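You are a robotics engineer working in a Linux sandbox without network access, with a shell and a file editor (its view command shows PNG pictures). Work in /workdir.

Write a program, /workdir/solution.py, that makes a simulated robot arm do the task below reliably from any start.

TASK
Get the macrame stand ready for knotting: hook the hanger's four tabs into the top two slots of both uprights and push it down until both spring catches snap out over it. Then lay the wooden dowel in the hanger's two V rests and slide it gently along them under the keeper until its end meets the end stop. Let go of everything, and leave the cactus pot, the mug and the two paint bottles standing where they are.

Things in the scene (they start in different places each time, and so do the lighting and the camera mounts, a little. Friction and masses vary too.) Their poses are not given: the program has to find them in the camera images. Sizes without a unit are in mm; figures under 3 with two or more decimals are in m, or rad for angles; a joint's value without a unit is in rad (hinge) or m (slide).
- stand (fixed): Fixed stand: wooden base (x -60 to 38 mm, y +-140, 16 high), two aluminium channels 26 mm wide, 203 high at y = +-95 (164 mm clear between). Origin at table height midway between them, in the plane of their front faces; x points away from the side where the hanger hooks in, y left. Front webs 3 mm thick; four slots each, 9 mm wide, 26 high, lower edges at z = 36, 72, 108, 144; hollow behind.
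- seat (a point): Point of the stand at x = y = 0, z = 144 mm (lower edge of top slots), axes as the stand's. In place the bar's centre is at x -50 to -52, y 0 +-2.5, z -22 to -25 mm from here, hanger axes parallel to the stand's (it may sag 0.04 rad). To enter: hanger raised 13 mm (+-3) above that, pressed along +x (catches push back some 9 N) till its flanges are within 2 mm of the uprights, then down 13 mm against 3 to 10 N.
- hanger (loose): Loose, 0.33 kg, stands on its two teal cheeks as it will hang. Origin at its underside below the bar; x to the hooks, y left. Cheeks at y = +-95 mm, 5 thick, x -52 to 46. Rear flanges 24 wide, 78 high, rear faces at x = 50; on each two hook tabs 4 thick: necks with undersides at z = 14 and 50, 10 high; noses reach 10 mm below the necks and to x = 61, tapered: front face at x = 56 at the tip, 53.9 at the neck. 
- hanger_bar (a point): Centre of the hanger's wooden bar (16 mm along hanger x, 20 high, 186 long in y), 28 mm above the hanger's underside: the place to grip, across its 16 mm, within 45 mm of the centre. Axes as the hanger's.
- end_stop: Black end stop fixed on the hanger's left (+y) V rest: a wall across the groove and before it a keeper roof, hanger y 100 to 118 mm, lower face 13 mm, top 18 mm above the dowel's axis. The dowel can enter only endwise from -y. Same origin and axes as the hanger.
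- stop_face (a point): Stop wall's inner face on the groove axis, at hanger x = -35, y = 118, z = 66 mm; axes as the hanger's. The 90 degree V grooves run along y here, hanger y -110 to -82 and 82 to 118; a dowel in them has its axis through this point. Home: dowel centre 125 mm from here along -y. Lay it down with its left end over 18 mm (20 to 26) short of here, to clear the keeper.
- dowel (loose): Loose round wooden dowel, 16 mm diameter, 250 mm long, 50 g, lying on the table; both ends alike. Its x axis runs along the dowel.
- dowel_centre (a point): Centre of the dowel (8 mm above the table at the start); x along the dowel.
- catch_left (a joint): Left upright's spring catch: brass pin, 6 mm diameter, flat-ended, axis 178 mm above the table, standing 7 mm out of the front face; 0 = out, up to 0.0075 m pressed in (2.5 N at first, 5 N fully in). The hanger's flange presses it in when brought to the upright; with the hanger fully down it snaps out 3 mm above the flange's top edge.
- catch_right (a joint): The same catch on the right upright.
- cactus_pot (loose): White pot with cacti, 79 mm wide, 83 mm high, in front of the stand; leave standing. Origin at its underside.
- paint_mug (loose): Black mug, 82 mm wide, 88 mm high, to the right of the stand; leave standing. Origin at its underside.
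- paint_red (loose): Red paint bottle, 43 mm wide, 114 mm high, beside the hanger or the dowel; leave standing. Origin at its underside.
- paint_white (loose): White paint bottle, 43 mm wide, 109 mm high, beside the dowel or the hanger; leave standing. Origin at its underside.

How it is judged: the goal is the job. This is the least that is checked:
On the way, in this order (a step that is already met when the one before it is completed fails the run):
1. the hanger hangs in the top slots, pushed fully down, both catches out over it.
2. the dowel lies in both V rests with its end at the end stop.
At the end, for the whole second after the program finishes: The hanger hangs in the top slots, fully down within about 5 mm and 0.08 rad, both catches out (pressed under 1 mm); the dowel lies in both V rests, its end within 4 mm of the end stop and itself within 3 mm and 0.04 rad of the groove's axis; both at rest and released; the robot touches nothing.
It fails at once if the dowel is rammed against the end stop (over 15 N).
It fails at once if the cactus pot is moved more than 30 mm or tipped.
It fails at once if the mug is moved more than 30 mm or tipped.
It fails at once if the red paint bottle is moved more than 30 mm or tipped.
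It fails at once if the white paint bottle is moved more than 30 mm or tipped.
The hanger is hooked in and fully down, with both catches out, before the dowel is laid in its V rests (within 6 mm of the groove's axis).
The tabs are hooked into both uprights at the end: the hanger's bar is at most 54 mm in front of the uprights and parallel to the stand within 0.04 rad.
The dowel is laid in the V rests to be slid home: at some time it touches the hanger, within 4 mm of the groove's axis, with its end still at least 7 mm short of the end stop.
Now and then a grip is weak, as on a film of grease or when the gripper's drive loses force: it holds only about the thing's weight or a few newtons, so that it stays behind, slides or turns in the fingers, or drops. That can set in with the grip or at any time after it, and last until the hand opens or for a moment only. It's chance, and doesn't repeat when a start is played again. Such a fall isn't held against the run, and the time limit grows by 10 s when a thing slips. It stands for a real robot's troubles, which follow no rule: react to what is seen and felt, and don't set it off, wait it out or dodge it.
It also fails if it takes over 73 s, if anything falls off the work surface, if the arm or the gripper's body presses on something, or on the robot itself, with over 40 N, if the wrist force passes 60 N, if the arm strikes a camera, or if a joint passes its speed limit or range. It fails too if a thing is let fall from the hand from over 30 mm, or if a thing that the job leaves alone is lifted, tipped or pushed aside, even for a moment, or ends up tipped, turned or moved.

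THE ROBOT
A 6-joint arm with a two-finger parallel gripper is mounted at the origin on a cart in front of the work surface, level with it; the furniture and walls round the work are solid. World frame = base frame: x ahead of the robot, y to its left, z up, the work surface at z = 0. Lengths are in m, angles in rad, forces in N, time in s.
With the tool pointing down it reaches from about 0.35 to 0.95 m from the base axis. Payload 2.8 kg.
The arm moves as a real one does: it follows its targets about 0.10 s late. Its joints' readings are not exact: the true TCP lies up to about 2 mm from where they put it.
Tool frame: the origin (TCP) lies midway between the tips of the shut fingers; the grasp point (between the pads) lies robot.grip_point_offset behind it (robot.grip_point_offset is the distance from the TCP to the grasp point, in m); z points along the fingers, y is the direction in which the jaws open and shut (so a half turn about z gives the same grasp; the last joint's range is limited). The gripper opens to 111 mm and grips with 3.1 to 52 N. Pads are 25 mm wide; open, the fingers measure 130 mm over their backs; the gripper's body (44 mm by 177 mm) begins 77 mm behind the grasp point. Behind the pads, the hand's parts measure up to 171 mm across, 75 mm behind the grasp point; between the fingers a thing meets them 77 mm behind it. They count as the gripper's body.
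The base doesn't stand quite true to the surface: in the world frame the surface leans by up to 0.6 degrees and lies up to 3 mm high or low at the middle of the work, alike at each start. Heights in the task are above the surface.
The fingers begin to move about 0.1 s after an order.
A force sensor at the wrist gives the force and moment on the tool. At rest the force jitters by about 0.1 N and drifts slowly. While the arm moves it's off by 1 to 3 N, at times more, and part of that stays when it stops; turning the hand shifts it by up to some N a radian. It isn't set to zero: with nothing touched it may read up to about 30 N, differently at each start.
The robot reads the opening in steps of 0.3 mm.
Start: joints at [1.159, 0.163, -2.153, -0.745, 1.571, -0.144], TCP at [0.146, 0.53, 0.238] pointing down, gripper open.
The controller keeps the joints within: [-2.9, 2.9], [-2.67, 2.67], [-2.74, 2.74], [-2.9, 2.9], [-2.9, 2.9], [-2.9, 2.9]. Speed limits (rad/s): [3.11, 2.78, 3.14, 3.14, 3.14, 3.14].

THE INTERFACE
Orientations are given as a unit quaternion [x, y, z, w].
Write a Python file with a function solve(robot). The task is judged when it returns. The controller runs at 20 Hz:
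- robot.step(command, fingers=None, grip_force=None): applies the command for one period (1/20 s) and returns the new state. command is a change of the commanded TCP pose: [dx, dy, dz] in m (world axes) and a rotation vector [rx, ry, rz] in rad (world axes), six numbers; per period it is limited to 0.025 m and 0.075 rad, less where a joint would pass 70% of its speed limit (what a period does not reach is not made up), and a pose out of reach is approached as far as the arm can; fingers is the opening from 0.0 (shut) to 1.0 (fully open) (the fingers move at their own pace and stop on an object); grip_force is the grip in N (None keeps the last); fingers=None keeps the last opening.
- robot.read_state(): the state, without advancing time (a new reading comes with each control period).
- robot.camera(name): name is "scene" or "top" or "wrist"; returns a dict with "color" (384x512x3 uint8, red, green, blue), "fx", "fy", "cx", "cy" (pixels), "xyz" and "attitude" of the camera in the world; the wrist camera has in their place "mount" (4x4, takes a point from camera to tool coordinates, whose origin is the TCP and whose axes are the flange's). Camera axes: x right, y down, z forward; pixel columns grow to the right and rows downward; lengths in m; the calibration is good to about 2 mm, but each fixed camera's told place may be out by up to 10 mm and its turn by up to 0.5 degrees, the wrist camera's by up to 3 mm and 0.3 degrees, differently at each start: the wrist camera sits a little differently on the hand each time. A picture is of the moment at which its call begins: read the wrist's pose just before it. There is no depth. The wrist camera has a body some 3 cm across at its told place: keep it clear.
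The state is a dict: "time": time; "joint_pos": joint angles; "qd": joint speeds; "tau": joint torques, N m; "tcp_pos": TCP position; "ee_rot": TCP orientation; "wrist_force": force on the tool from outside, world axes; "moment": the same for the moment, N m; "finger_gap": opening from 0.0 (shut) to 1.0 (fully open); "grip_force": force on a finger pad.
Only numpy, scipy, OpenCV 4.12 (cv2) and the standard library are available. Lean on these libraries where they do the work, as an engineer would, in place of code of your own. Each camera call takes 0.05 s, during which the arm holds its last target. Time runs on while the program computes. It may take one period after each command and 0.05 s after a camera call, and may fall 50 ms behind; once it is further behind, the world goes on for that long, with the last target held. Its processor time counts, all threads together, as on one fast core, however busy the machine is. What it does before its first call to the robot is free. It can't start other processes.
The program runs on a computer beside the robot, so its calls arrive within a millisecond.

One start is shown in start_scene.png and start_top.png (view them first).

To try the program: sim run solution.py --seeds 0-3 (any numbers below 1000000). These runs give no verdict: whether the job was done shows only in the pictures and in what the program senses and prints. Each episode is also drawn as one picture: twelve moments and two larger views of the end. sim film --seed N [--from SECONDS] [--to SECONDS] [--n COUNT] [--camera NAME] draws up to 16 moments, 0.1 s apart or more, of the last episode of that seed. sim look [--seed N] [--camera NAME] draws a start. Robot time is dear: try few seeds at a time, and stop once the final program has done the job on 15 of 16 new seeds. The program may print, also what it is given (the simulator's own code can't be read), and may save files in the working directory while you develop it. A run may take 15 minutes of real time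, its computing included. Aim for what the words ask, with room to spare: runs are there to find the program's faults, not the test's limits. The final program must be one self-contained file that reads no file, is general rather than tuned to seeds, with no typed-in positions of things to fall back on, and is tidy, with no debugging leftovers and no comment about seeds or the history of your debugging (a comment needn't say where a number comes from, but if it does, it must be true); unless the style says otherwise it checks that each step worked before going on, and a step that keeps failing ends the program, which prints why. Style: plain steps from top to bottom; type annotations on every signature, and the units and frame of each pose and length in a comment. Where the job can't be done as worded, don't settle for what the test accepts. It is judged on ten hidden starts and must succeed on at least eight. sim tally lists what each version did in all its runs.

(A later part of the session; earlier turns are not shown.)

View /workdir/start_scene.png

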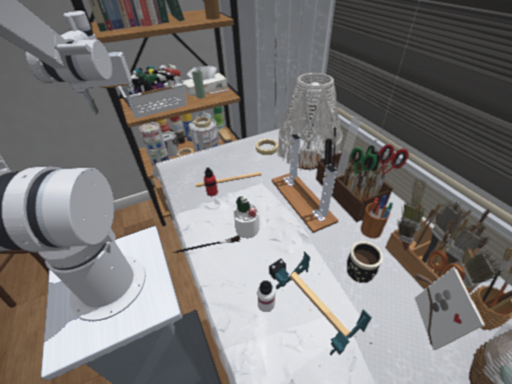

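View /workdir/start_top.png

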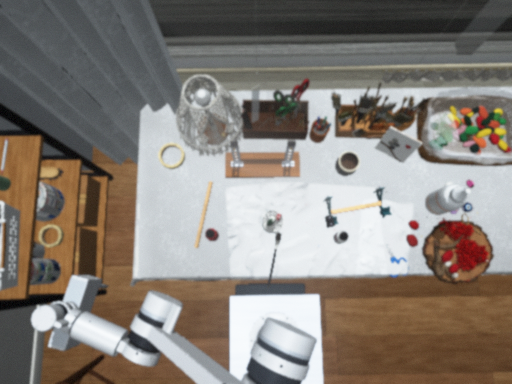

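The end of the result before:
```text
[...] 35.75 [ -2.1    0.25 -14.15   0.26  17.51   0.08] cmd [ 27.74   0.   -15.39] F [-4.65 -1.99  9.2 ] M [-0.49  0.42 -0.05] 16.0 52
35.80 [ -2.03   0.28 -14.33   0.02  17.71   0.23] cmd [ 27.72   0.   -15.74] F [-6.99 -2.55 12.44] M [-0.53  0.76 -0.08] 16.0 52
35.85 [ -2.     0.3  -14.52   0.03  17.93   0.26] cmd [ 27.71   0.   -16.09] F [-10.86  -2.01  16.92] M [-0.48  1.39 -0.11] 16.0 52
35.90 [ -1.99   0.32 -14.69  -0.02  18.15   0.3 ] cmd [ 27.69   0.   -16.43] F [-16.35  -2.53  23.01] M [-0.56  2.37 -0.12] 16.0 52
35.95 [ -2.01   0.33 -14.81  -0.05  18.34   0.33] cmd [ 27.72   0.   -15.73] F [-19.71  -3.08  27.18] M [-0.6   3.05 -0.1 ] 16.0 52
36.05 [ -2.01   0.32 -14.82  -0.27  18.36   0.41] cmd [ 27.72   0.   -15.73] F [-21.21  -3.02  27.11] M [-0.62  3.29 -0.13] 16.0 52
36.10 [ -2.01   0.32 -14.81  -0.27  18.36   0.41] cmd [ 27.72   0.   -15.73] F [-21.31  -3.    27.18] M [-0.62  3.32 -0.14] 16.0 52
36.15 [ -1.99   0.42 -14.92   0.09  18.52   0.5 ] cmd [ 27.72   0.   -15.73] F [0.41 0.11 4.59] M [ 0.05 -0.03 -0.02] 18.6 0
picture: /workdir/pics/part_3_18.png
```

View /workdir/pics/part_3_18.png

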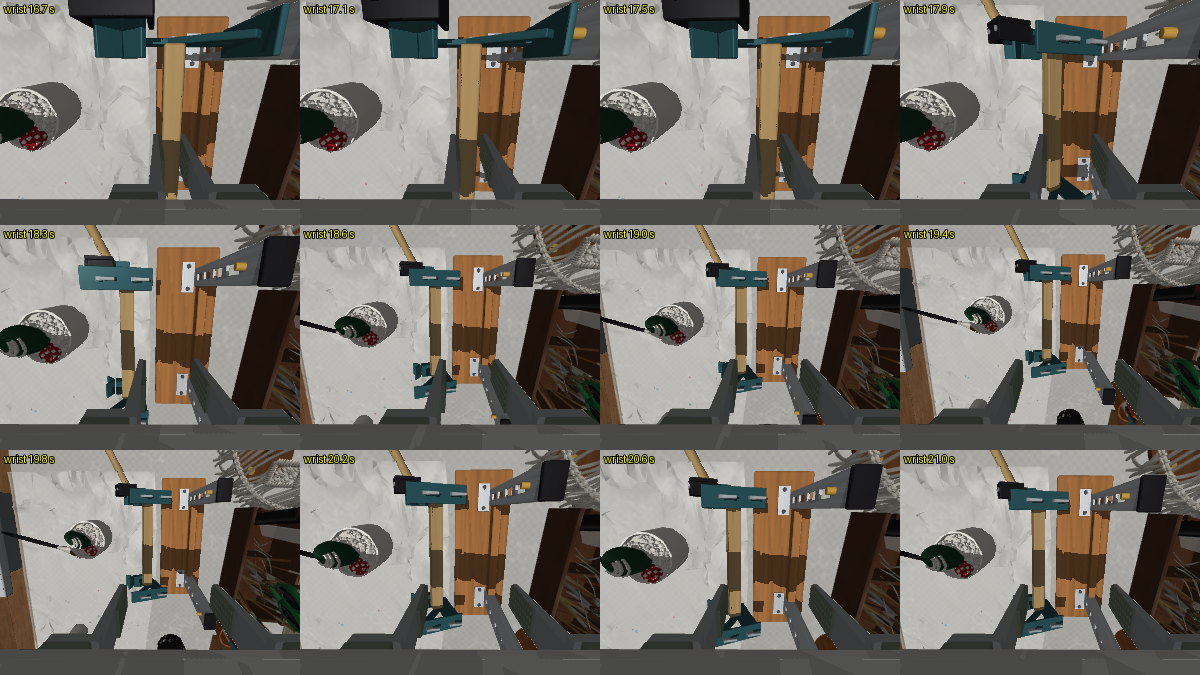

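```bash
cd /workdir && cat -n solution.py | sed -n 1,480p
```

```bash
cd /workdir && cat -n solution.py | sed -n 480,1000p
```

```bash
cd /workdir && cat dev/run.py dev/inj.py; sim tally | tail -40
```

```text
     1	"""Hook the hanger into the macrame stand, then lay the dowel in it and slide it home.
     2	
     3	Lengths are in m, angles in rad and forces in N unless a comment says mm or px.
     4	A pose is a 4x4 matrix that takes points from a thing's own frame to the world frame,
     5	unless its comment names another frame. The stand and hanger frames are the task's.
     6	The dowel frame has its origin at the dowel's centre, y along the dowel and z up.
     7	"""
     8	from dataclasses import dataclass
     9	from typing import Any, Optional, Sequence
    10	
    11	import cv2
    12	import numpy as np
    13	from scipy.optimize import least_squares
    14	from scipy.spatial.transform import Rotation
    15	
    16	Array = np.ndarray
    17	Numbers = Sequence[float]
    18	inv = np.linalg.inv
    19	MM = 1e-3
    20	PERIOD = 0.05  # s
    21	FULL_GAP = 0.111  # m between the open pads
    22	
    23	
    24	class StepFailed(Exception):
    25	    """A step did not work; the message says why."""
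    26	
    27	
    28	# ---------------------------------------------------------------- geometry
    29	
    30	def pose(xyz: Numbers = (0, 0, 0), angles: Numbers = (0, 0, 0)) -> Array:
    31	    """Pose from a position (m) and roll, pitch, yaw (rad), all in the parent frame."""
    32	    matrix = np.eye(4)
    33	    matrix[:3, :3] = Rotation.from_euler("xyz", angles).as_matrix()
    34	    matrix[:3, 3] = xyz
    35	    return matrix
    36	
    37	
    38	def numbers(matrix: Array) -> Array:
    39	    """Position (m) and roll, pitch, yaw (rad) of a pose, in its parent frame."""
    40	    return np.r_[matrix[:3, 3], Rotation.from_matrix(matrix[:3, :3]).as_euler("xyz")]
    41	
    42	
    43	def shift(x: float = 0.0, y: float = 0.0, z: float = 0.0) -> Array:
    44	    """A pure translation, m."""
    45	    return pose((x, y, z))
    46	
    47	
    48	def quat_pose(xyz: Array, quaternion: Array) -> Array:
    49	    return pose(xyz, Rotation.from_quat(quaternion).as_euler("xyz"))
    50	
    51	
    52	def apply(matrix: Array, points: Array) -> Array:
    53	    return points @ matrix[:3, :3].T + matrix[:3, 3]
    54	
    55	
    56	def wrap(angle: float, middle: float, period: float) -> float:
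    57	    """The angle, changed by whole periods to lie nearest to middle (rad)."""
    58	    return (angle - middle + period / 2) % period - period / 2 + middle
    59	
    60	
    61	# ---------------------------------------------------------------- models of the things
    62	
    63	# How a surface looks: grey, wood or brass, teal or black, or covered by a finger.
    64	PLAIN, WARM, DARK, HIDDEN = range(4)
    65	
    66	
    67	@dataclass
    68	class Box:
    69	    frame: Array  # pose of the box's centre in the thing's frame
    70	    half: Array  # half sizes along the box's axes, m
    71	    shade: int
    72	
    73	
    74	def box(x: Numbers, y: Numbers, z: Numbers, shade: int, pitch: float = 0.0) -> Box:
    75	    """A box between limits given in mm in the thing's frame, pitched about its centre."""
    76	    limits = np.sort([x, y, z]) * MM
    77	    return Box(pose(limits.mean(1), (0, pitch, 0)), np.ptp(limits, axis=1) / 2, shade)
    78	
    79	
    80	def placed(boxes: Sequence[Box], frame: Array) -> list[Box]:
    81	    return [Box(frame @ b.frame, b.half, b.shade) for b in boxes]
    82	
    83	
    84	class Model:
    85	    """A thing as a set of boxes, with points spread along their edges."""
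    86	
    87	    def __init__(self, name: str, boxes: list[Box], wood: Numbers) -> None:
    88	        self.name = name
    89	        self.boxes = boxes
    90	        # Its long wooden part: x of the middle, width, length, height seen; m, own frame.
    91	        self.wood = np.array(wood) * MM
    92	        points, tangents = [], []
    93	        for b in boxes:
    94	            for axis in range(3):
    95	                count = int(np.clip(b.half[axis] / (1.5 * MM), 2, 24))
    96	                along = np.linspace(-1, 1, count + 2)[1:-1]
    97	                unit = [(t, u, v) for t in along for u in (-1, 1) for v in (-1, 1)]
    98	                points.append(apply(b.frame, np.roll(unit, axis, axis=1) * b.half))
    99	                tangents.append(np.tile(b.frame[:3, axis], (len(unit), 1)))
   100	        self.points = np.vstack(points)  # m, own frame
   101	        self.tangents = np.vstack(tangents)
   102	
   103	
   104	# Sizes below are in mm; those the task leaves out were measured in wrist pictures.
   105	
   106	def stand_model() -> Model:
   107	    boxes = [box((-60, 38), (-140, 140), (0, 16), WARM)]
   108	    for y in (95, -95):
   109	        boxes += [box((-19.5, 0), (y - 22.5, y + 22.5), (16, 18), PLAIN),  # foot plate
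   110	                  box((0, 15.5), (y - 13, y + 13), (16, 199), PLAIN),  # upright
   111	                  box((-1.8, 16.4), (y - 14, y + 14), (199, 204), DARK),  # cap
   112	                  box((-7, 0), (y - 3, y + 3), (175, 181), WARM)]  # catch
   113	    return Model("stand", boxes, wood=(-11, 98, 280, 16))
   114	
   115	
   116	def hanger_model() -> Model:
   117	    boxes = [box((-8, 8), (-93, 93), (18, 38), WARM),  # bar
   118	             box((-55, -15), (100, 118), (79, 84), DARK),  # keeper
   119	             box((-55, -51), (100, 118), (50, 79), DARK),  # its side walls
   120	             box((-19, -15), (100, 118), (50, 79), DARK),
   121	             box((-55, -15), (118, 123), (50, 84), DARK)]  # stop wall
   122	    for y, rest in ((95, (82, 118)), (-95, (-110, -82))):
   123	        cheek = (y - 2.5, y + 2.5)
   124	        boxes += [box((-52, 46), cheek, (0, 24.5), DARK),  # beam
   125	                  box((-42.7, -27.3), cheek, (24.5, 52), DARK),  # post
   126	                  box((-11, 53), cheek, (36.3, 48), DARK, -0.76),  # brace
   127	                  box((46, 50), (y - 12, y + 12), (0, 78), DARK),  # flange
   128	                  box((-45.7, -16.5), rest, (52.6, 56.6), DARK, -np.pi / 4),  # V rest
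   129	                  box((-53.5, -24.3), rest, (52.6, 56.6), DARK, np.pi / 4)]
   130	    return Model("hanger", boxes, wood=(0, 16, 186, 33))
   131	
   132	
   133	def dowel_model() -> Model:
   134	    slabs = [box((-7.9, 7.9), (-125, 125), (-2.1, 2.1), WARM, k * np.pi / 6) for k in range(6)]
   135	    return Model("dowel", slabs, wood=(0, 16, 250, 0))
   136	
   137	
   138	STAND, HANGER, DOWEL = stand_model(), hanger_model(), dowel_model()
   139	
   140	
   141	# ---------------------------------------------------------------- vision
   142	
   143	EDGE_INSET = 0.7  # px by which the pictures show an outline inside the true one
   144	WRIST_ROWS = 328  # px; below this row the wrist camera sees only the hand
   145	
   146	# How far a guess may be out: x, y, z (m) and roll, pitch, yaw (rad) in the thing's frame.
   147	ON_TABLE = (0.02, 0.02, 0.01, 0.004, 0.004, 0.1)
   148	ANY_TILT = (0.02, 0.02, 0.02, 0.1, 0.1, 0.1)
   149	IN_JAWS = (0.003, 0.005, 0.005, 0.02, 0.003, 0.005)
   150	LEVEL = (0.02, 0.02, 0.0003, 0.001, 0.001, 0.1)
   151	ROUND = (0.02, 0.02, 0.01, 0.02, 0.001, 0.1)
   152	IN_GROOVE = (0.0003, 0.02, 0.00003, 0.0003, 0.001, 0.003)
   153	
   154	
   155	class View:
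   156	    """One picture with the pose of its camera."""
   157	
   158	    def __init__(self, shot: dict, camera: Array, fingers: Sequence[Box] = ()) -> None:
   159	        self.rgb = shot["color"].astype(np.float32)
   160	        self.focal = np.array([shot["fx"], shot["fy"]])  # px
   161	        self.centre = np.array([shot["cx"], shot["cy"]])  # px
   162	        self.camera = camera
   163	        self.fingers = list(fingers)  # world frame
   164	        self.warm = self.rgb[..., 0] - self.rgb[..., 2]
   165	        self.dark = self.rgb[..., 1] - 2 * self.rgb[..., 0]
   166	
   167	    def project(self, points: Array) -> Array:
   168	        """Pixels of world points."""
   169	        local = apply(inv(self.camera), points)
   170	        return local[:, :2] / local[:, 2:] * self.focal + self.centre
   171	
   172	    def rays(self, pixels: Array) -> Array:
   173	        """World directions through pixels, scaled to 1 m of depth."""
   174	        slopes = (pixels - self.centre) / self.focal
   175	        return np.c_[slopes, np.ones(len(pixels))] @ self.camera[:3, :3].T
   176	
   177	    def cast(self, boxes: Sequence[Box], pixels: Array) -> tuple[Array, Array]:
   178	        """Shade and depth (m) of the nearest of the world-frame boxes at each pixel."""
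   179	        rays = self.rays(pixels).T
   180	        shade, depth = np.full(len(pixels), PLAIN), np.full(len(pixels), np.inf)
   181	        for b in boxes:
   182	            origin = (self.camera[:3, 3] - b.frame[:3, 3]) @ b.frame[:3, :3]
   183	            scale = 1 / (b.frame[:3, :3].T @ rays + 1e-12)
   184	            middle, span = -origin[:, None] * scale, b.half[:, None] * np.abs(scale)
   185	            near = (middle - span).max(0)
   186	            hit = (near > 0) & (near < (middle + span).min(0)) & (near < depth)
   187	            shade[hit], depth[hit] = b.shade, near[hit]
   188	        return shade, depth
   189	
   190	
   191	def search(view: View, model: Model, height: float, around: Numbers, span: Numbers,
   192	           yaws: Array) -> Array:
   193	    """Rough pose of a level thing, found by the outline of its long wooden part.
   194	
   195	    Its origin is taken to be at world z = height and within span of around (world x, y; m).
   196	    """
   197	    cell = 3 * MM
   198	    offset, width, length, top = model.wood
   199	    wide, long = int(width / cell) | 1, int(length / cell) | 1  # cells
   200	    square = np.array([[-1, -1], [-1, 1], [1, 1], [1, -1]])
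   201	    best, found = 0.0, None
   202	    for yaw in yaws:
   203	        # Map the plane of the wood with its x down the rows and its y along the columns.
   204	        plane = pose((*around, height), (0, 0, yaw))
   205	        area = (square * span) @ plane[:2, :2] / cell  # cells
   206	        half = np.int32(area.max(0) + np.array([wide, long]) / 2 + 10)  # cells
   207	        corners = view.project(apply(plane, np.c_[square * half * cell, np.full(4, top)]))
   208	        warp = cv2.getPerspectiveTransform(np.float32(corners),
   209	                                           np.float32((square + 1) * half)[:, ::-1].copy())
   210	        warm = cv2.warpPerspective(view.warm, warp, tuple(2 * half[::-1]))
   211	        body, rim = cv2.blur(warm, (7, wide)), cv2.blur(warm, (7, 1))
   212	        beside = np.maximum(np.roll(rim, wide // 2 + 2, 0), np.roll(rim, -(wide // 2) - 2, 0))
   213	        beyond = np.maximum(np.roll(body, long // 2 + 5, 1), np.roll(body, -(long // 2) - 5, 1))
   214	        ridge = body - beside
   215	        weakest = cv2.erode(ridge, np.ones((1, long - 8), np.uint8))
   216	        score = weakest + cv2.blur(ridge, (long, 1)) - 2 * np.abs(beyond)
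   217	        inside = cv2.fillConvexPoly(np.zeros(warm.shape, np.uint8), np.int32(area + half)[:, ::-1], 1)
   218	        _, value, _, (column, row) = cv2.minMaxLoc(score, inside)
   219	        if value > best:
   220	            x, y = ((row, column) - half) * cell
   221	            best, found = value, plane @ shift(x - offset, y)
   222	    if best < 20:
   223	        raise StepFailed(f"the {model.name} is not in view")
   224	    return found
   225	
   226	
   227	def outline(view: View, model: Model, at: Array, others: Sequence[Box]) -> tuple[Array, ...]:
   228	    """The model's edge points that the view should show as a change of shade.
   229	
   230	    Returns the points (m, own frame), the image normals that point into the warm or dark
   231	    side, and whether that side is warm.
   232	    """
   233	    world = apply(at, model.points)
   234	    pixels = view.project(world)
   235	    run = view.project(apply(at, model.points + model.tangents * MM)) - pixels
   236	    size = np.linalg.norm(run, axis=1)
   237	    normals = run[:, ::-1] * (1, -1) / (size[:, None] + 1e-9)
   238	    probes = np.vstack([pixels + step * normals for step in (0.01, -0.01, 2.5, -2.5)])
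   239	    shade, depth = view.cast(placed(model.boxes, at) + view.fingers + list(others), probes)
   240	    shade, depth = shade.reshape(4, -1), depth.reshape(4, -1)
   241	    in_front = np.abs(depth[:2].min(0) - apply(inv(view.camera), world)[:, 2]) < 2 * MM
   242	    clean = (shade[0] != shade[1]) & (shade[:2] == shade[2:]).all(0) & (shade != HIDDEN).all(0)
   243	    in_frame = (pixels > 4).all(1) & (pixels < (view.rgb.shape[1] - 5, WRIST_ROWS)).all(1)
   244	    keep = in_front & clean & in_frame & (size > 0.2)
   245	    warm = (shade[:2] == WARM).any(0)
   246	    normals[shade[0] != np.where(warm, WARM, DARK)] *= -1
   247	    return model.points[keep], normals[keep], warm[keep]
   248	
   249	
   250	def find_edges(view: View, pixels: Array, normals: Array, warm: Array,
   251	               reach: float) -> tuple[Array, Array]:
   252	    """The picture's edge within reach (px) along each normal, and whether it is distinct."""
   253	    steps = np.arange(-reach - 1.5, reach + 1.6, 0.5)
   254	    profile = np.zeros((len(pixels), len(steps)))
   255	    for side in (-1, 0, 1):
   256	        starts = pixels + side * normals[:, ::-1] * (1, -1)
   257	        line = np.float32(starts[:, None] + steps[:, None] * normals[:, None])
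   258	        samples = [cv2.remap(image, line, None, cv2.INTER_LINEAR, borderMode=cv2.BORDER_REPLICATE)
   259	                   for image in (view.warm, view.dark)]
   260	        profile += np.where(warm[:, None], *samples) / 3
   261	    rise, steps = profile[:, 4:] - profile[:, :-4], steps[2:-2]
   262	    peak = 1 + np.argmax((rise * np.exp(-0.5 * (steps / reach) ** 2))[:, 1:-1], axis=1)
   263	    before, top, after = (rise[np.arange(len(peak)), peak + k] for k in (-1, 0, 1))
   264	    fraction = np.clip(0.5 * (before - after) / np.minimum(before - 2 * top + after, -1e-6), -1, 1)
   265	    offset = steps[peak] + 0.5 * fraction - EDGE_INSET
   266	    return pixels + offset[:, None] * normals, top > 10
   267	
   268	
   269	def fit(model: Model, views: Sequence[View], guess: Array, spread: Numbers,
   270	        others: Sequence[Box] = ()) -> tuple[Array, float]:
   271	    """Pose that lays the model on the edges in wrist views, and the share of edges it matches.
   272	
   273	    others are the world-frame boxes of things that may hide it.
   274	    """
   275	    def moved(change: Array) -> Array:
   276	        return guess @ pose(*(change * spread).reshape(2, 3))
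   277	
   278	    def misses(change: Array) -> Array:  # px
   279	        at = moved(change)
   280	        return np.concatenate([((view.project(apply(at, points)) - edges) * normals).sum(1)
   281	                               for view, points, normals, edges in matches])
   282	
   283	    def cost(change: Array, scale: float) -> Array:
   284	        miss = misses(change)  # Cauchy loss on the edges, square loss on the guess
   285	        return np.r_[np.sign(miss) * scale * np.sqrt(np.log1p((miss / scale) ** 2)), change]
   286	
   287	    change = np.zeros(6)
   288	    for reach in (12, 7, 4, 2.5, 2.5):  # px
   289	        matches, expected = [], 0
   290	        for view in views:
   291	            points, normals, warm = outline(view, model, moved(change), others)
   292	            if len(points) < 20:
   293	                return guess, 0.0
   294	            pixels = view.project(apply(moved(change), points))
   295	            edges, distinct = find_edges(view, pixels, normals, warm, reach)
   296	            matches.append((view, points[distinct], normals[distinct], edges[distinct]))
   297	            expected += len(points)
   298	        change = least_squares(cost, change, args=(reach / 4,), max_nfev=5).x
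   299	    return moved(change), float(np.sum(np.abs(misses(change)) < 1.2) / expected)
   300	
   301	
   302	def measure(model: Model, views: Sequence[View], guesses: Sequence[Array], spread: Numbers,
   303	            others: Sequence[Box] = ()) -> Array:
   304	    """The best fit from several guesses; a poor match fails the step."""
   305	    best, found = 0.0, guesses[0]
   306	    for guess in guesses:
   307	        fitted, share = fit(model, views, guess, spread, others)
   308	        if share > best:
   309	            best, found = share, fitted
   310	        if best > 0.73:
   311	            break
   312	    if best < 0.6:
   313	        raise StepFailed(f"the {model.name} matches only {best:.0%} of its expected outline")
   314	    return found
   315	
   316	
   317	def dowel_ends(view: View, dowel: Array) -> tuple[float, float]:
   318	    """Where the wood ends along a dowel pose's y (m); infinite where it leaves the picture."""
   319	    ys = np.arange(-0.18, 0.18, 0.5 * MM)
   320	    pixels = view.project(apply(dowel, np.c_[0 * ys, ys, 0 * ys + 0.008]))  # along its top
   321	    red, _, blue = cv2.remap(view.rgb, np.float32(pixels[None]), None, cv2.INTER_LINEAR)[0].T
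   322	    tint, seed = (red - blue) / (red + blue + 1), np.searchsorted(ys, 0.06)
   323	    seen = (pixels[:, 1] > 1) & (pixels[:, 1] < WRIST_ROWS)
   324	    breaks = np.flatnonzero(~seen | (tint < 0.5 * np.median(tint[seed - 60:seed + 60])))
   325	    low, high = breaks[breaks < seed].max(initial=0), breaks[breaks > seed].min(initial=len(ys) - 1)
   326	    return ys[low] if seen[low] else -np.inf, ys[high] if seen[high] else np.inf
   327	
   328	
   329	def find_obstacles(top: View) -> Array:
   330	    """World points (m) on the dark bottle caps, mug and cactus, taken to be 0.1 m high."""
   331	    grey = top.rgb.mean(2)
   332	    dark = np.uint8(grey < 0.5 * np.percentile(grey, 80))
   333	    rows, columns = np.nonzero(cv2.morphologyEx(dark, cv2.MORPH_OPEN, np.ones((3, 3), np.uint8)))
   334	    rays, eye = top.rays(np.c_[columns, rows]), top.camera[:3, 3]
   335	    points = eye + rays * (0.1 - eye[2]) / rays[:, 2:]
   336	    return points[(np.abs(points[:, :2] - WORK_MIDDLE) < WORK_SPAN).all(1)]
   337	
   338	
   339	def catches_out(view: View, stand: Array) -> bool:
   340	    """Whether brass shows where the outer part of each catch should be."""
   341	    tips = apply(stand, np.array([[-5, 95, 179], [-5, -95, 179]]) * MM)
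   342	    for pixel in view.project(tips):
   343	        red, green, blue = cv2.getRectSubPix(view.rgb, (5, 5), tuple(pixel)).reshape(-1, 3).T
   344	        if np.sum((green > 1.3 * blue) & (red > green) & (red > 40)) < 5:
   345	            return False
   346	    return True
   347	
   348	
   349	# ---------------------------------------------------------------- the arm
   350	
   351	# The "hand" frame is at the TCP with x along the jaws' travel, y towards the wrist camera and
   352	# z up the fingers, so that a hand ready to grip a thing has that thing's axes.
   353	TOOL_IN_HAND = pose(angles=(np.pi, 0, np.pi / 2))
   354	WOOD = 0.016  # thickness of the bar and of the dowel, m
   355	LAG = 0.1  # s by which the arm follows its targets
   356	
   357	
   358	class Arm:
   359	    def __init__(self, robot: Any) -> None:
   360	        self.robot = robot
   361	        self.state = robot.read_state()
   362	        self.target = self.hand()  # commanded pose of the hand
   363	        self.zero = self.state["wrist_force"]  # reading with nothing touched, world frame
   364	        self.holding: Optional[str] = None  # name of the gripped thing
   365	        self.grip_force = 0.0  # ordered for it
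   366	
   367	    def hand(self) -> Array:
   368	        """Measured pose of the hand."""
   369	        return quat_pose(self.state["tcp_pos"], self.state["ee_rot"]) @ inv(TOOL_IN_HAND)
   370	
   371	    def gap(self) -> float:
   372	        """Distance between the pads, m."""
   373	        return self.state["finger_gap"] * FULL_GAP
   374	
   375	    def step(self, target: Array, **gripper: float) -> None:
   376	        """Command a hand pose for one period; fails if a held thing has left the jaws."""
   377	        turn = Rotation.from_matrix(target[:3, :3] @ self.target[:3, :3].T).as_rotvec()
   378	        self.state = self.robot.step(np.r_[target[:3, 3] - self.target[:3, 3], turn], **gripper)
   379	        self.target = target
   380	        if self.holding and self.gap() < 10 * MM:
   381	            name, self.holding = self.holding, None
   382	            raise StepFailed(f"the {name} is not between the fingers")
   383	
   384	    def wait(self, seconds: float) -> None:
   385	        for _ in range(round(seconds / PERIOD)):
   386	            self.step(self.target)
   387	
   388	    def tare(self) -> None:
   389	        """Hold still for a moment and take the wrist force as that of touching nothing."""
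   390	        readings = []
   391	        for _ in range(3):
   392	            self.wait(PERIOD)
   393	            readings.append(self.state["wrist_force"])
   394	        self.zero = np.mean(readings, axis=0)
   395	
   396	    def force(self) -> Array:
   397	        """Contact force on the hand, world frame."""
   398	        return self.state["wrist_force"] - self.zero
   399	
   400	    def move(self, *goals: Array, speed: float = 0.35) -> None:
   401	        """Move the hand through poses along straight lines with rounded corners; speed in m/s."""
   402	        knots = np.array([numbers(p) for p in (self.target, *goals)])
   403	        bearing = np.arctan2(knots[:, 1], knots[:, 0])
   404	        knots[:, 5] = wrap(knots[:, 5], bearing - np.pi / 2, 2 * np.pi)  # last joint's range
   405	        legs = np.diff(knots, axis=0)
   406	        seconds = np.hypot(np.linalg.norm(legs[:, :3], axis=1) / speed,
   407	                           np.linalg.norm(legs[:, 3:], axis=1) / 1.2)
   408	        times = np.r_[0, np.cumsum(seconds + 1e-6)]
   409	        window = np.hanning(10)[1:-1]
   410	        ticks = np.arange(2 - len(window), times[-1] / PERIOD + len(window)) * PERIOD
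   411	        path = [np.convolve(np.interp(ticks, times, k), window / window.sum(), "valid")
   412	                for k in knots.T]
   413	        for point in np.transpose(path):
   414	            self.step(pose(point[:3], point[3:]))
   415	
   416	    def creep(self, goal: Array, speed: float, limit: float) -> bool:
   417	        """Move the hand straight to goal at a steady speed (m/s); True if it stops on the way.
   418	
   419	        It stops when the force against the motion passes limit, or when a sound grip gives.
   420	        The joints stick for several mm of travel whenever they turn round, so a creep that
   421	        must be exact needs a run-up in the same direction.
   422	        """
   423	        start, travel = self.target, (goal - self.target)[:3, 3]
   424	        change, distance = numbers(inv(start) @ goal), np.linalg.norm(travel)
   425	        count, was_sound = int(distance / (speed * PERIOD)) + 1, self.grip_is_sound()
   426	        for k in range(1, count + 1):
   427	            self.step(start @ pose(*(change * k / count).reshape(2, 3)))
   428	            blocked = -self.force() @ travel > limit * distance
   429	            jammed = np.linalg.norm(self.force()) > limit + 20
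   430	            if blocked or jammed or (was_sound and not self.grip_is_sound()):
   431	                self.step(shift(*-travel / distance * speed * LAG) @ self.target)
   432	                return True
   433	        return False
   434	
   435	    def jaws(self, gap: float, force: Optional[float] = None) -> None:
   436	        """Order a finger gap (m) and grip force without waiting for them."""
   437	        if gap > 0:
   438	            self.holding = None
   439	        self.step(self.target, fingers=gap / FULL_GAP, grip_force=force)
   440	
   441	    def grip(self, name: str, force: float) -> None:
   442	        """Close on a wooden part and build up the force, unless that jams it against something."""
   443	        self.jaws(0.0, min(force, 16))
   444	        self.wait(0.2)
   445	        for _ in range(20):
   446	            before = self.gap()
   447	            self.wait(PERIOD)
   448	            if before - self.gap() < 0.5 * MM:
   449	                break
   450	        self.holding, self.grip_force = name, force
   451	        for stage in np.arange(25, force + 1, 9):
   452	            if np.linalg.norm(self.force()) > 25:
   453	                raise StepFailed(f"the {name} jams as the fingers close")
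   454	            self.jaws(0.0, stage)
   455	            self.wait(PERIOD)
   456	        self.wait(0.1)
   457	        if self.gap() > WOOD + 4 * MM:
   458	            raise StepFailed(f"the fingers close only to {self.gap() / MM:.0f} mm on the {name}")
   459	
   460	    def grip_is_sound(self) -> bool:
   461	        """Whether a part is held with the force ordered and has not twisted the fingers apart."""
   462	        strong = self.state["grip_force"] > self.grip_force / 2
   463	        return bool(self.holding) and strong and self.gap() < WOOD + 0.4 * MM
   464	
   465	    def release(self, gap: float) -> None:
   466	        """Open to a gap (m) and wait for the fingers."""
   467	        self.jaws(gap)
   468	        for _ in range(20):
   469	            self.wait(PERIOD)
   470	            if self.gap() > gap - 2 * MM:
   471	                return
   472	
   473	    def look(self) -> View:
   474	        """A wrist picture."""
   475	        self.state = self.robot.read_state()
   476	        tool = self.hand() @ TOOL_IN_HAND
   477	        shot = self.robot.camera("wrist")
   478	        pad = self.gap() / 2 / MM  # the finger boxes are in mm in the tool frame
   479	        fingers = [box((-15, 15), (side * (pad - 3), side * (pad + thick)), (-90, tip), HIDDEN)
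   480	                   for side in (1, -1) for thick, tip in ((14, 3), (45, -55))]
```

```text
   480	                   for side in (1, -1) for thick, tip in ((14, 3), (45, -55))]
   481	        return View(shot, tool @ shot["mount"], placed(fingers, tool))
   482	
   483	    def look_from(self, hand: Array) -> View:
   484	        self.move(hand)
   485	        self.wait(0.25)
   486	        return self.look()
   487	
   488	    def look_from_top(self) -> View:
   489	        shot = self.robot.camera("top")
   490	        return View(shot, quat_pose(shot["xyz"], shot["attitude"]))
   491	
   492	
   493	# ---------------------------------------------------------------- the job
   494	
   495	ATTEMPTS = 3
   496	WORK_MIDDLE, WORK_SPAN = (0.52, 0.0), (0.22, 0.50)  # world x, y of the table within reach, m
   497	TRAVEL = 0.24  # world z at which the fingertips clear the uprights, m
   498	JAWS_CLEAR = 0.044  # finger gap for reaching round the bar or the dowel, m
   499	FIRM = 52.0  # grip on the hanger, N
   500	SEATED = shift(-0.050, 0, 0.094)  # hanger fully down, stand frame
   501	RAISED = 0.014  # height of the hanger over SEATED at which its tabs enter the slots, m
   502	HOOKS = shift(0.050, 0, 0.040)  # middle of the flanges' rear faces, hanger frame
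   503	HOME = shift(-0.035, -0.007, 0.066)  # dowel at the end stop, hanger frame
   504	LAID = HOME @ shift(y=-0.024)  # dowel clear of the keeper, hanger frame
   505	
   506	
   507	@dataclass
   508	class Scene:
   509	    stand: Array  # pose
   510	    obstacles: Array  # world points, m
   511	    top_error: Array  # world translation from what the top camera sees to what the wrist's sees
   512	    parked: Array  # pose of the hand that leaves the top camera's view free
   513	
   514	    def stand_boxes(self) -> list[Box]:
   515	        return placed(STAND.boxes, self.stand)
   516	
   517	    def is_near(self, thing: Array) -> bool:
   518	        """Whether a pose is above or below the place of the hooked hanger."""
   519	        return bool(np.linalg.norm(self.seat_error(thing)[:2]) < 0.07)
   520	
   521	    def seat_error(self, hanger: Array) -> Array:
   522	        """x, y, z (m) and roll, pitch, yaw (rad) of the hooks from their seat; stand axes."""
   523	        return numbers(inv(self.stand @ SEATED @ HOOKS) @ hanger @ HOOKS)
   524	
   525	    def off_seat(self, xyz: Numbers, angles: Numbers = (0, 0, 0)) -> Array:
   526	        """The hanger pose that has this seat_error."""
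   527	        return self.stand @ SEATED @ HOOKS @ pose(xyz, angles) @ inv(HOOKS)
   528	
   529	
   530	def search_near(view: View, model: Model, rough: Array) -> Array:
   531	    """Improve a rough pose with a wrist view."""
   532	    at = numbers(rough)
   533	    return search(view, model, at[2], at[:2], (0.06, 0.06), at[5] + np.arange(-0.3, 0.31, 0.03))
   534	
   535	
   536	def under_hand(arm: Arm, height: float) -> Array:
   537	    """Level pose below the hand at a world z (m): where a thing that it lost should be."""
   538	    x, y, _, _, _, yaw = numbers(arm.target)
   539	    return pose((x, y, height), (0, 0, yaw))
   540	
   541	
   542	def rise(arm: Arm) -> None:
   543	    """Lift the empty hand straight up to travel height."""
   544	    arm.move(shift(z=max(TRAVEL - arm.target[2, 3], 0.0)) @ arm.target, speed=0.25)
   545	
   546	
   547	def survey(arm: Arm) -> tuple[Scene, Array, Array]:
   548	    """Measure the stand; returns the scene and rough poses of the hanger and the dowel."""
   549	    parked, top = arm.target, arm.look_from_top()
   550	    facing_away = np.arange(-0.8, 0.81, 0.04)  # world yaws
   551	    rough = search(top, STAND, 0.0, WORK_MIDDLE, WORK_SPAN, facing_away)
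   552	    hanger = search(top, HANGER, 0.0, WORK_MIDDLE, WORK_SPAN, facing_away)
   553	    dowel = search(top, DOWEL, 0.008, WORK_MIDDLE, WORK_SPAN, np.arange(0, np.pi, 0.04))
   554	
   555	    views = [arm.look_from(rough @ shift(-0.07, 0, 0.28))]
   556	    stand = measure(STAND, views, [search_near(views[0], STAND, rough)], ON_TABLE)
   557	    views.append(arm.look_from(stand @ shift(-0.075, -0.01, 0.21)))
   558	    views.append(arm.look_from(stand @ shift(-0.065, 0, 0.15)))
   559	    stand = measure(STAND, views, [stand], ANY_TILT)
   560	    arm.move(stand @ shift(-0.12, 0, 0.2))
   561	
   562	    error = shift(*(stand - rough)[:2, 3])
   563	    scene = Scene(stand, apply(error, find_obstacles(top)), error, parked)
   564	    return scene, error @ hanger, error @ dowel
   565	
   566	
   567	def look_for(arm: Arm, scene: Scene, model: Model, height: float) -> Array:
   568	    """Rough pose of a thing that has gone astray, from the top camera; height: its world z, m."""
   569	    rise(arm)
   570	    arm.move(scene.parked, speed=0.45)
   571	    yaws = np.arange(-np.pi / 2, np.pi / 2, 0.04)
   572	    return scene.top_error @ search(arm.look_from_top(), model, height, WORK_MIDDLE, WORK_SPAN, yaws)
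   573	
   574	
   575	# ---- the hanger
   576	
   577	def locate_hanger(arm: Arm, scene: Scene, rough: Array) -> Array:
   578	    """Pose of the hanger standing near a rough pose."""
   579	    arm.jaws(0.08)
   580	    view = arm.look_from(rough @ shift(z=0.17))
   581	    guess = search_near(view, HANGER, rough)
   582	    return measure(HANGER, [view], [guess], ANY_TILT, scene.stand_boxes())
   583	
   584	
   585	def see_held(arm: Arm, scene: Scene, held: Array) -> Array:
   586	    """Pose of the gripped hanger in the hand frame, given the last known one."""
   587	    view = arm.look()
   588	    slips = [pose((0, 0, z), (roll, 0, 0)) for roll in (0, 0.08, -0.08)
   589	             for z in (0, 0.008, -0.008, 0.016)]
   590	    guesses = [arm.hand() @ slip @ held for slip in slips]
   591	    return inv(arm.hand()) @ measure(HANGER, [view], guesses, IN_JAWS, scene.stand_boxes())
   592	
   593	
   594	def grip_hanger(arm: Arm, scene: Scene, hanger: Array) -> Array:
   595	    """Grip the middle of the bar; returns the hanger's pose in the hand frame."""
   596	    arm.jaws(JAWS_CLEAR)
   597	    arm.move(hanger @ shift(z=0.13), hanger @ shift(z=0.07), speed=0.25)
   598	    arm.move(hanger @ shift(z=0.011), speed=0.12)
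   599	    arm.tare()
   600	    arm.grip(HANGER.name, FIRM)
   601	    expected = inv(arm.hand()) @ hanger
   602	    held = numbers(see_held(arm, scene, expected))
   603	    held[3] = numbers(expected)[3]  # the view of the whole hanger gives the better roll
   604	    return pose(held[:3], held[3:])
   605	
   606	
   607	def carry_route(scene: Scene, start: Array) -> list[Array]:
   608	    """Hanger poses from above its place on the table to in front of the uprights."""
   609	    x, y = numbers(inv(scene.stand) @ start)[:2]
   610	    return [shift(z=0.145) @ start,
   611	            scene.stand @ shift(min(x, -0.105), 0.8 * y, 0.145),
   612	            scene.stand @ shift(-0.105, 0, 0.135)]
   613	
   614	
   615	def back_out(arm: Arm, scene: Scene, held: Array) -> bool:
   616	    """Draw the hanger clear of the uprights; False if its hooks hold it there."""
   617	    travel = scene.seat_error(arm.target @ held)[0] + 0.02  # m
   618	    return travel <= 0 or not arm.creep(arm.target @ shift(x=-travel), 0.02, 12)
   619	
   620	
   621	def put_back(arm: Arm, scene: Scene, start: Array, held: Array) -> None:
   622	    """Carry the hanger back to where it stood and let go, so as to grip it afresh."""
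   623	    arm.move(*[p @ inv(held) for p in reversed(carry_route(scene, start))], speed=0.3)
   624	    arm.move(shift(z=0.035) @ start @ inv(held), speed=0.2)
   625	    arm.jaws(0.0, 8)  # lets a hanger that sits askew slide level as it lands
   626	    arm.move(start @ inv(held), speed=0.05)
   627	    arm.release(JAWS_CLEAR)
   628	
   629	
   630	def slipped(before: Array, after: Array) -> bool:
   631	    """Whether two poses of the hanger in the hand frame differ by more than the camera's error."""
   632	    change = numbers(inv(before) @ after)
   633	    return bool(np.linalg.norm(change[:3]) > 2.5 * MM or np.linalg.norm(change[3:]) > 0.02)
   634	
   635	
   636	def enter_slots(arm: Arm, scene: Scene, held: Array) -> None:
   637	    """Put the tabs through the slots until the flanges press the catches in."""
   638	    for y, z in np.array([(0, 0), (0, 2.5), (0, -2.5), (2.2, 0), (-2.2, 0)]) * MM:
   639	        def hand_at(x: float) -> Array:  # x: m from the uprights' faces to the flanges
   640	            return scene.off_seat((x, y, RAISED + z), (0, -0.006, 0)) @ inv(held)
   641	
   642	        arm.move(hand_at(-0.030), speed=0.12)
   643	        arm.wait(0.15)
   644	        arm.tare()
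   645	        if slipped(held, see_held(arm, scene, held)) or not arm.grip_is_sound():
   646	            raise StepFailed("the hanger slipped in the fingers")
   647	        arm.robot.mark('insert', scene.off_seat((0,0,RAISED)), held, arm.zero)
   648	        if not arm.creep(hand_at(-0.015), 0.014, 14):
   649	            arm.creep(hand_at(0.004), 0.007, 14)
   650	        print('in', scene.seat_error(arm.hand() @ held) * 1e3)
   651	        if scene.seat_error(arm.hand() @ held)[0] > -0.005:
   652	            return
   653	    raise StepFailed("the tabs do not enter the slots")
   654	
   655	
   656	def press_in(arm: Arm, scene: Scene, held: Array) -> None:
   657	    """Level a hanger whose tabs are in the slots and press its flanges onto the uprights."""
   658	    y, z = scene.seat_error(arm.target @ held)[1:3]
   659	    arm.creep(scene.off_seat((0.004, y, z + 0.001)) @ inv(held), 0.006, 14)
   660	
   661	
   662	def regrip(arm: Arm, scene: Scene, held: Array) -> Array:
   663	    """Renew the grip while the near finger keeps the tabs in the slots; returns the new held."""
   664	    print("The hanger slipped at the stand; gripping it again.")
   665	    arm.release(arm.gap() + 0.005)
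   666	    arm.grip(HANGER.name, FIRM)
   667	    return see_held(arm, scene, held)
   668	
   669	
   670	def push_down(arm: Arm, scene: Scene, held: Array) -> None:
   671	    """Push the entered hanger down onto its seat, and let go once it is seen to be there."""
   672	    for _ in range(ATTEMPTS + 1):
   673	        if not arm.grip_is_sound():
   674	            held = regrip(arm, scene, held)
   675	            press_in(arm, scene, held)
   676	
   677	        # Ease off the uprights and descend. Pitching on the way spares the wrist joint from
   678	        # turning round and sticking, which would jam the flanges against the uprights.
   679	        at = scene.seat_error(arm.target @ held)
   680	        for drop in (0.003, max(at[2], 0.0) + 0.004):  # m
   681	            goal = scene.off_seat(at[:3] + (-0.0005, 0, -drop), at[3:] + (0, 1.4 * drop, 0))
   682	            if arm.creep(goal @ inv(held), 0.007, 17):
   683	                break
   684	        print('down', scene.seat_error(arm.hand() @ held) * 1e3)
   685	
   686	        if not arm.grip_is_sound():
   687	            continue
   688	        before, held = held, see_held(arm, scene, held)
   689	        print('seen', scene.seat_error(arm.hand() @ held) * 1e3)
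   690	        if scene.seat_error(arm.hand() @ held)[2] < 0.0018:
   691	            arm.release(JAWS_CLEAR)
   692	            arm.robot.mark('end')
   693	            return
   694	        if slipped(before, held):
   695	            held = regrip(arm, scene, held)
   696	        press_in(arm, scene, held)
   697	    raise StepFailed("the hanger does not go down")
   698	
   699	
   700	def look_at_stand(arm: Arm, scene: Scene) -> View:
   701	    arm.jaws(0.09)
   702	    return arm.look_from(scene.stand @ shift(-0.068, -0.01, 0.28))
   703	
   704	
   705	def see_hooked(view: View, scene: Scene, others: Sequence[Box] = ()) -> Array:
   706	    """Pose of the hanger in the slots, measured against the stand in the same view."""
   707	    guesses = [scene.off_seat((0, 0, z), (0, pitch, 0)) for z, pitch in ((0, -0.03), (0.01, -0.1))]
   708	    hanger = measure(HANGER, [view], guesses, ANY_TILT, [*scene.stand_boxes(), *others])
   709	    stand = measure(STAND, [view], [scene.stand], ON_TABLE, [*placed(HANGER.boxes, hanger), *others])
   710	    return scene.stand @ inv(stand) @ hanger
   711	
   712	
   713	def is_latched(view: View, scene: Scene, hanger: Array) -> bool:
   714	    _, _, z, roll, pitch, yaw = scene.seat_error(hanger)
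   715	    print('latched?', scene.seat_error(hanger) * 1e3)
   716	    level = abs(roll) < 0.015 and abs(pitch) < 0.06 and abs(yaw) < 0.02
   717	    return bool(level and z < 0.004 and catches_out(view, scene.stand))
   718	
   719	
   720	def bring_hanger(arm: Arm, scene: Scene, rough: Array) -> None:
   721	    """Fetch the hanger from the table, hook it in and push it down."""
   722	    try:
   723	        start = locate_hanger(arm, scene, rough)
   724	    except StepFailed:
   725	        start = locate_hanger(arm, scene, look_for(arm, scene, HANGER, 0.0))
   726	    held = grip_hanger(arm, scene, start)
   727	    above, *route = [p @ inv(held) for p in carry_route(scene, start)]
   728	    arm.move(above, speed=0.2)
   729	    arm.move(*route)
   730	    try:
   731	        enter_slots(arm, scene, held)
   732	        push_down(arm, scene, held)
   733	    except StepFailed:
   734	        if arm.holding and back_out(arm, scene, held):
   735	            put_back(arm, scene, start, held)
   736	        raise
   737	
   738	
   739	def hang_hanger(arm: Arm, scene: Scene, rough: Array) -> Array:
   740	    """Step 1: returns the pose of the latched hanger."""
   741	    hooked = None
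   742	    for _ in range(ATTEMPTS):
   743	        try:
   744	            if hooked is None:
   745	                bring_hanger(arm, scene, rough)
   746	            else:
   747	                held = grip_hanger(arm, scene, hooked)
   748	                press_in(arm, scene, held)
   749	                push_down(arm, scene, held)
   750	        except StepFailed as failure:
   751	            print(f"Trouble with the hanger: {failure}.")
   752	            arm.release(JAWS_CLEAR)
   753	        hooked, rough = None, under_hand(arm, 0.0)
   754	        rise(arm)
   755	        if not scene.is_near(rough):
   756	            continue
   757	        view = look_at_stand(arm, scene)
   758	        try:
   759	            hooked = see_hooked(view, scene)
   760	        except StepFailed:
   761	            continue
   762	        if is_latched(view, scene, hooked):
   763	            return hooked
   764	    raise StepFailed(f"the hanger is not latched after {ATTEMPTS} attempts")
   765	
   766	
   767	# ---- the dowel
   768	
   769	def locate_dowel(arm: Arm, rough: Array) -> tuple[Array, float, float]:
   770	    """Pose of the dowel lying near a rough pose, and the y (m) in it of its two visible ends.
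   771	
   772	    Crumpled paper can hide an end, so its height comes from two views, not from its length.
   773	    """
   774	    at = numbers(rough)
   775	    yaw = wrap(at[5], np.arctan2(at[1], at[0]) - 0.55, np.pi)  # within the last joint's range
   776	    rough = pose(at[:3], (0, 0, yaw))
   777	    arm.jaws(FULL_GAP)
   778	    views = [arm.look_from(rough @ shift(0.03, 0, 0.22))]
   779	    dowel = measure(DOWEL, views, [search_near(views[0], DOWEL, rough)], LEVEL)
   780	    views.append(arm.look_from(dowel @ shift(-0.045, 0, 0.2)))
   781	    dowel = measure(DOWEL, views, [dowel], ROUND)
   782	    low, high = dowel_ends(views[1], dowel)
   783	    print('dowel', numbers(dowel), low, high, high - low)
   784	    if not 0.2 < high - low < 0.26:
   785	        raise StepFailed("the dowel's ends cannot be made out")
   786	    return dowel, low, high
   787	
   788	
   789	def clear_grip(dowel: Array, obstacles: Array, wanted: float) -> float:
   790	    """The y (m) on the dowel nearest to wanted at which the hand's body has room."""
   791	    local = apply(inv(dowel), obstacles)
   792	    places = wanted + np.array(sorted(np.linspace(-0.036, 0.036, 19), key=abs))
   793	    beyond_x = np.maximum(np.abs(local[:, :1]) - 0.089, 0)
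   794	    beyond_y = np.maximum(np.abs(local[:, 1:2] - places) - 0.022, 0)
   795	    room = np.hypot(beyond_x, beyond_y).min(0, initial=0.015)
   796	    return float(places[np.argmax(room)])
   797	
   798	
   799	def pick_dowel(arm: Arm, scene: Scene, rough: Array) -> Array:
   800	    """Grip and lift the dowel; returns its pose in the hand frame."""
   801	    try:
   802	        dowel, low, high = locate_dowel(arm, rough)
   803	    except StepFailed:
   804	        dowel, low, high = locate_dowel(arm, look_for(arm, scene, DOWEL, 0.008))
   805	    # If an end is hidden, grip where the wrist camera will see the +y end once it is lifted.
   806	    wanted = (low + high) / 2 if high - low > 0.246 else high - 0.11
   807	    grip = dowel @ shift(y=clear_grip(dowel, scene.obstacles, wanted))
   808	
   809	    arm.jaws(JAWS_CLEAR)
   810	    arm.move(grip @ shift(z=0.15), grip @ shift(z=0.04), speed=0.25)
   811	    arm.move(grip @ shift(z=0.007), speed=0.08)
   812	    arm.tare()
   813	    arm.robot.mark('touch', grip, np.eye(4), arm.zero)
   814	    if arm.creep(grip @ shift(z=-0.005), 0.008, 3):
   815	        print('TOUCHED', numbers(inv(grip) @ arm.hand()))
   816	        arm.move(shift(z=0.002) @ arm.target)  # off the table again
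   817	    arm.grip(DOWEL.name, 12)
   818	    arm.robot.mark('end')
   819	    held = inv(arm.hand()) @ dowel
   820	    arm.move(shift(z=0.14) @ arm.target, speed=0.25)
   821	
   822	    view, dowel = arm.look(), arm.hand() @ held
   823	    across = (inv(dowel) @ measure(DOWEL, [view], [dowel], IN_JAWS))[0, 3]  # the jaws centre it
   824	    end = dowel_ends(view, dowel @ shift(x=across))[1]
   825	    print('in hand', numbers(held), across, end)
   826	    return held @ shift(across, end - 0.125 if np.isfinite(end) else low + 0.125)
   827	
   828	
   829	def lay_dowel(arm: Arm, scene: Scene, hanger: Array, held: Array) -> None:
   830	    """Carry the lifted dowel to the V rests, lower it until it touches them, and let go."""
   831	    x, y = numbers(inv(scene.stand) @ arm.target @ held)[:2]
   832	    laid = scene.stand @ pose((inv(scene.stand) @ hanger @ LAID)[:3, 3])
   833	    arm.move(scene.stand @ shift(min(x, -0.11), y, 0.225) @ inv(held),
   834	             laid @ shift(z=0.06) @ inv(held))
   835	    arm.move(laid @ shift(z=0.012) @ inv(held), speed=0.08)
   836	    arm.tare()
   837	    arm.robot.mark('lay', laid, held, arm.zero)
   838	    hit = arm.creep(laid @ shift(z=0.003) @ inv(held), 0.010, 3)
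   839	    if not hit:
   840	        hit = arm.creep(laid @ shift(z=-0.004) @ inv(held), 0.004, 2)
   841	    print('laid', hit, numbers(inv(laid) @ arm.hand() @ held) * 1e3)
   842	    arm.release(0.034)
   843	    arm.robot.mark('end')
   844	
   845	
   846	def see_in_groove(view: View, scene: Scene, hanger: Array) -> float:
   847	    """Distance (m) from the end stop to the end of the dowel, which must lie in both V rests."""
   848	    guesses = [hanger @ HOME @ shift(y=-y) for y in (0.012, 0.0, 0.028)]
   849	    others = scene.stand_boxes() + placed(HANGER.boxes, hanger)
   850	    x, y, _, _, _, yaw = numbers(inv(hanger @ HOME) @ measure(DOWEL, [view], guesses, IN_GROOVE, others))
   851	    print('groove', x * 1e3, y * 1e3, yaw)
   852	    if abs(x) > 0.003 or abs(yaw) > 0.03:
   853	        raise StepFailed("the dowel is not in the grooves")
   854	    return -y
   855	
   856	
   857	def slide_home(arm: Arm, hanger: Array, short: float) -> None:
   858	    """Push the dowel's free end with the shut fingertips; it is short (m) of the end stop."""
   859	    def hand_at(y: float, z: float = 0.0) -> Array:
   860	        """Hand with the pads' edge on the end of a dowel y from home, z above it; m."""
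   861	        return pose((hanger @ HOME @ shift(0, y - 0.1375, z - 0.009))[:3, 3],
   862	                    (0, 0, numbers(hanger)[5]))
   863	
   864	    arm.jaws(0.0, 10)
   865	    arm.move(hand_at(-short - 0.016, 0.08), hand_at(-short - 0.016), speed=0.2)
   866	    arm.wait(0.1)
   867	    arm.tare()
   868	    arm.robot.mark('slide', hand_at(0), np.eye(4), arm.zero)
   869	    hit = arm.creep(hand_at(-0.005), 0.015, 3)
   870	    if not hit:
   871	        hit = arm.creep(hand_at(0.005), 0.003, 2)
   872	    print('slid', hit, numbers(inv(hand_at(0)) @ arm.hand()) * 1e3)
   873	    arm.move(hand_at(-short - 0.016), speed=0.1)
   874	    arm.robot.mark('end')
   875	
   876	
   877	def fit_dowel(arm: Arm, scene: Scene, hanger: Array, rough: Array) -> None:
   878	    """Step 2: lay the dowel in the V rests and slide it to the end stop."""
   879	    for _ in range(ATTEMPTS):
   880	        try:
   881	            lay_dowel(arm, scene, hanger, pick_dowel(arm, scene, rough))
   882	        except StepFailed as failure:
   883	            print(f"Trouble with the dowel: {failure}.")
   884	            arm.release(JAWS_CLEAR)
   885	        rough = under_hand(arm, 0.008)
   886	        rise(arm)
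   887	        if not scene.is_near(rough):
   888	            continue
   889	        try:
   890	            short = see_in_groove(look_at_stand(arm, scene), scene, hanger)
   891	            break
   892	        except StepFailed as failure:
   893	            print(f"Trouble with the dowel: {failure}.")
   894	    else:
   895	        raise StepFailed(f"the dowel is not in the V rests after {ATTEMPTS} attempts")
   896	
   897	    for _ in range(ATTEMPTS):
   898	        slide_home(arm, hanger, short)
   899	        rise(arm)
   900	        view = look_at_stand(arm, scene)
   901	        hanger = see_hooked(view, scene, placed(DOWEL.boxes, hanger @ HOME))
   902	        if not is_latched(view, scene, hanger):
   903	            raise StepFailed("the hanger has come unlatched")
   904	        short = see_in_groove(view, scene, hanger)
   905	        if short < 0.0025:
   906	            return
   907	    raise StepFailed(f"the dowel stays {short / MM:.1f} mm short of the end stop")
   908	
   909	
   910	def solve(robot: Any) -> None:
   911	    cv2.setNumThreads(1)
   912	    arm = Arm(robot)
   913	    try:
   914	        scene, hanger, dowel = survey(arm)
   915	        hanger = hang_hanger(arm, scene, hanger)
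   916	        fit_dowel(arm, scene, hanger, dowel)
   917	    except StepFailed as failure:
   918	        print(f"Stopped: {failure}.")
   919	    else:
   920	        print("Done: the hanger is latched and the dowel lies at the end stop.")
```

```text
import sys, pickle, time, numpy as np, traceback, glob
sys.path.insert(0,'/workdir')
import solution as S
class Rec:
    def __init__(s,r): s.r=r; s.log=[]; s.shots=[]; s.marks=[]; s.cmd=np.zeros(3); s.st=r.read_state(); s.grip_point_offset=r.grip_point_offset; s.fits=[]
    def read_state(s): s.st=s.r.read_state(); return s.st
    def step(s,c,**k):
        s.st=s.r.step(c,**k); s.cmd=s.cmd+c[:3]; s.log.append((s.st,s.cmd)); return s.st
    def camera(s,n):
        c=s.r.camera(n); s.shots.append((s.st,c)); return c
    def mark(s,*a):
        s.marks.append((len(s.log),)+a)
        if a[0]=='end': s.dump()
    def dump(s): pickle.dump((s.log,s.shots,s.marks,s.fits),open(s.n,'wb'))
def solve(robot):
    np.set_printoptions(precision=4,suppress=True,linewidth=160)
    r=Rec(robot); f=S.fit; r.n=f'/workdir/dev/log_{int(r.st["wrist_force"][0]*1000)%100000}_{int(time.time())%100000}.pkl'; print(r.n)
    names={id(S.STAND):'stand',id(S.HANGER):'hanger',id(S.DOWEL):'dowel'}
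    def fit(m,v,g,sp,o=()):
        t=time.process_time(); T,q=f(m,v,g,sp,o); r.fits.append((names[id(m)],len(r.shots)-1,g,T,q))
        if q<.8 or m is S.STAND and len(v)>1: print(f"  [{r.st['time']:.1f}] fit {names[id(m)]} shot{len(r.shots)-1} q={q:.2f} cpu={time.process_time()-t:.2f}",S.numbers(T))
        return T,q
    S.fit=fit
    try: S.solve(r)
    except Exception: traceback.print_exc(file=sys.stdout)
    finally: S.fit=f; r.dump()
# development only: lose the held thing at a chosen place to exercise the recovery code
import sys; sys.path.insert(0,'/workdir'); sys.path.insert(0,'/workdir/dev')
import run, numpy as np, json
CFG=json.load(open('/workdir/dev/inj.json'))
class Inj(run.Rec):
    t0=None; k=0; grips=0; was=False; want=1.; f=None
    def step(s,c,fingers=None,grip_force=None):
        if fingers is not None: s.want=fingers
        if grip_force is not None: s.f=grip_force
        key=str(int(s.log[0][0]['wrist_force'][0]>0)) if s.log else '0'
        if s.t0 is None and s.st['grip_force']>CFG['force']*.9 and s.f==CFG['force']: s.t0=s.st['time']
        if CFG.get('weak') and s.t0 is not None and s.k<2 and s.st['time']>s.t0+CFG['after']:
            if s.k==0: print('INJECT weak',s.st['time']); s.k=1
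            if s.want==0: return super().step(c,fingers=0.,grip_force=CFG['weak'])
            s.k=99
        if s.t0 is not None and s.k<8 and s.st['time']>s.t0+CFG['after'] and s.want==0:
            if s.k==0: print('INJECT',s.st['time'],s.st['tcp_pos'])
            s.k+=1; return super().step(c,fingers=CFG.get('open',.165))
        return super().step(c,fingers=s.want,grip_force=grip_force)
def solve(robot):
    run.Rec=Inj; run.solve(robot)
version 1, dev/p0.py: 1 runs, on seeds 0; peak wrist force 0 N, highest fall 0 mm, largest shift of a thing to be left alone 0 mm
version 2, dev/p1.py: 1 runs, on seeds 0; peak wrist force 2 N, highest fall 0 mm, largest shift of a thing to be left alone 0 mm
version 3, dev/run.py: 1 runs, on seeds 0; peak wrist force 60 N, highest fall 0 mm, largest shift of a thing to be left alone 0 mm
version 4, dev/run.py: 1 runs, on seeds 1; peak wrist force 59 N, highest fall 0 mm, largest shift of a thing to be left alone 0 mm
version 5, dev/run.py: 3 runs, on seeds 2-4; peak wrist force 39 N, highest fall 15 mm, largest shift of a thing to be left alone 0 mm
version 6, dev/run.py: 12 runs, on seeds 2-12; peak wrist force 72 N, highest fall 0 mm, largest shift of a thing to be left alone 0 mm
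version 7, dev/inj.py: 2 runs, on seeds 13-14; peak wrist force 4 N, highest fall 0 mm, largest shift of a thing to be left alone 0 mm
version 8, dev/inj.py: 2 runs, on seeds 13-14; peak wrist force 33 N, highest fall 111 mm, largest shift of a thing to be left alone 0 mm
version 9, dev/inj.py: 8 runs, on seeds 14-18; peak wrist force 67 N, highest fall 170 mm, largest shift of a thing to be left alone 0 mm
The program as it stands hasn't run.
```

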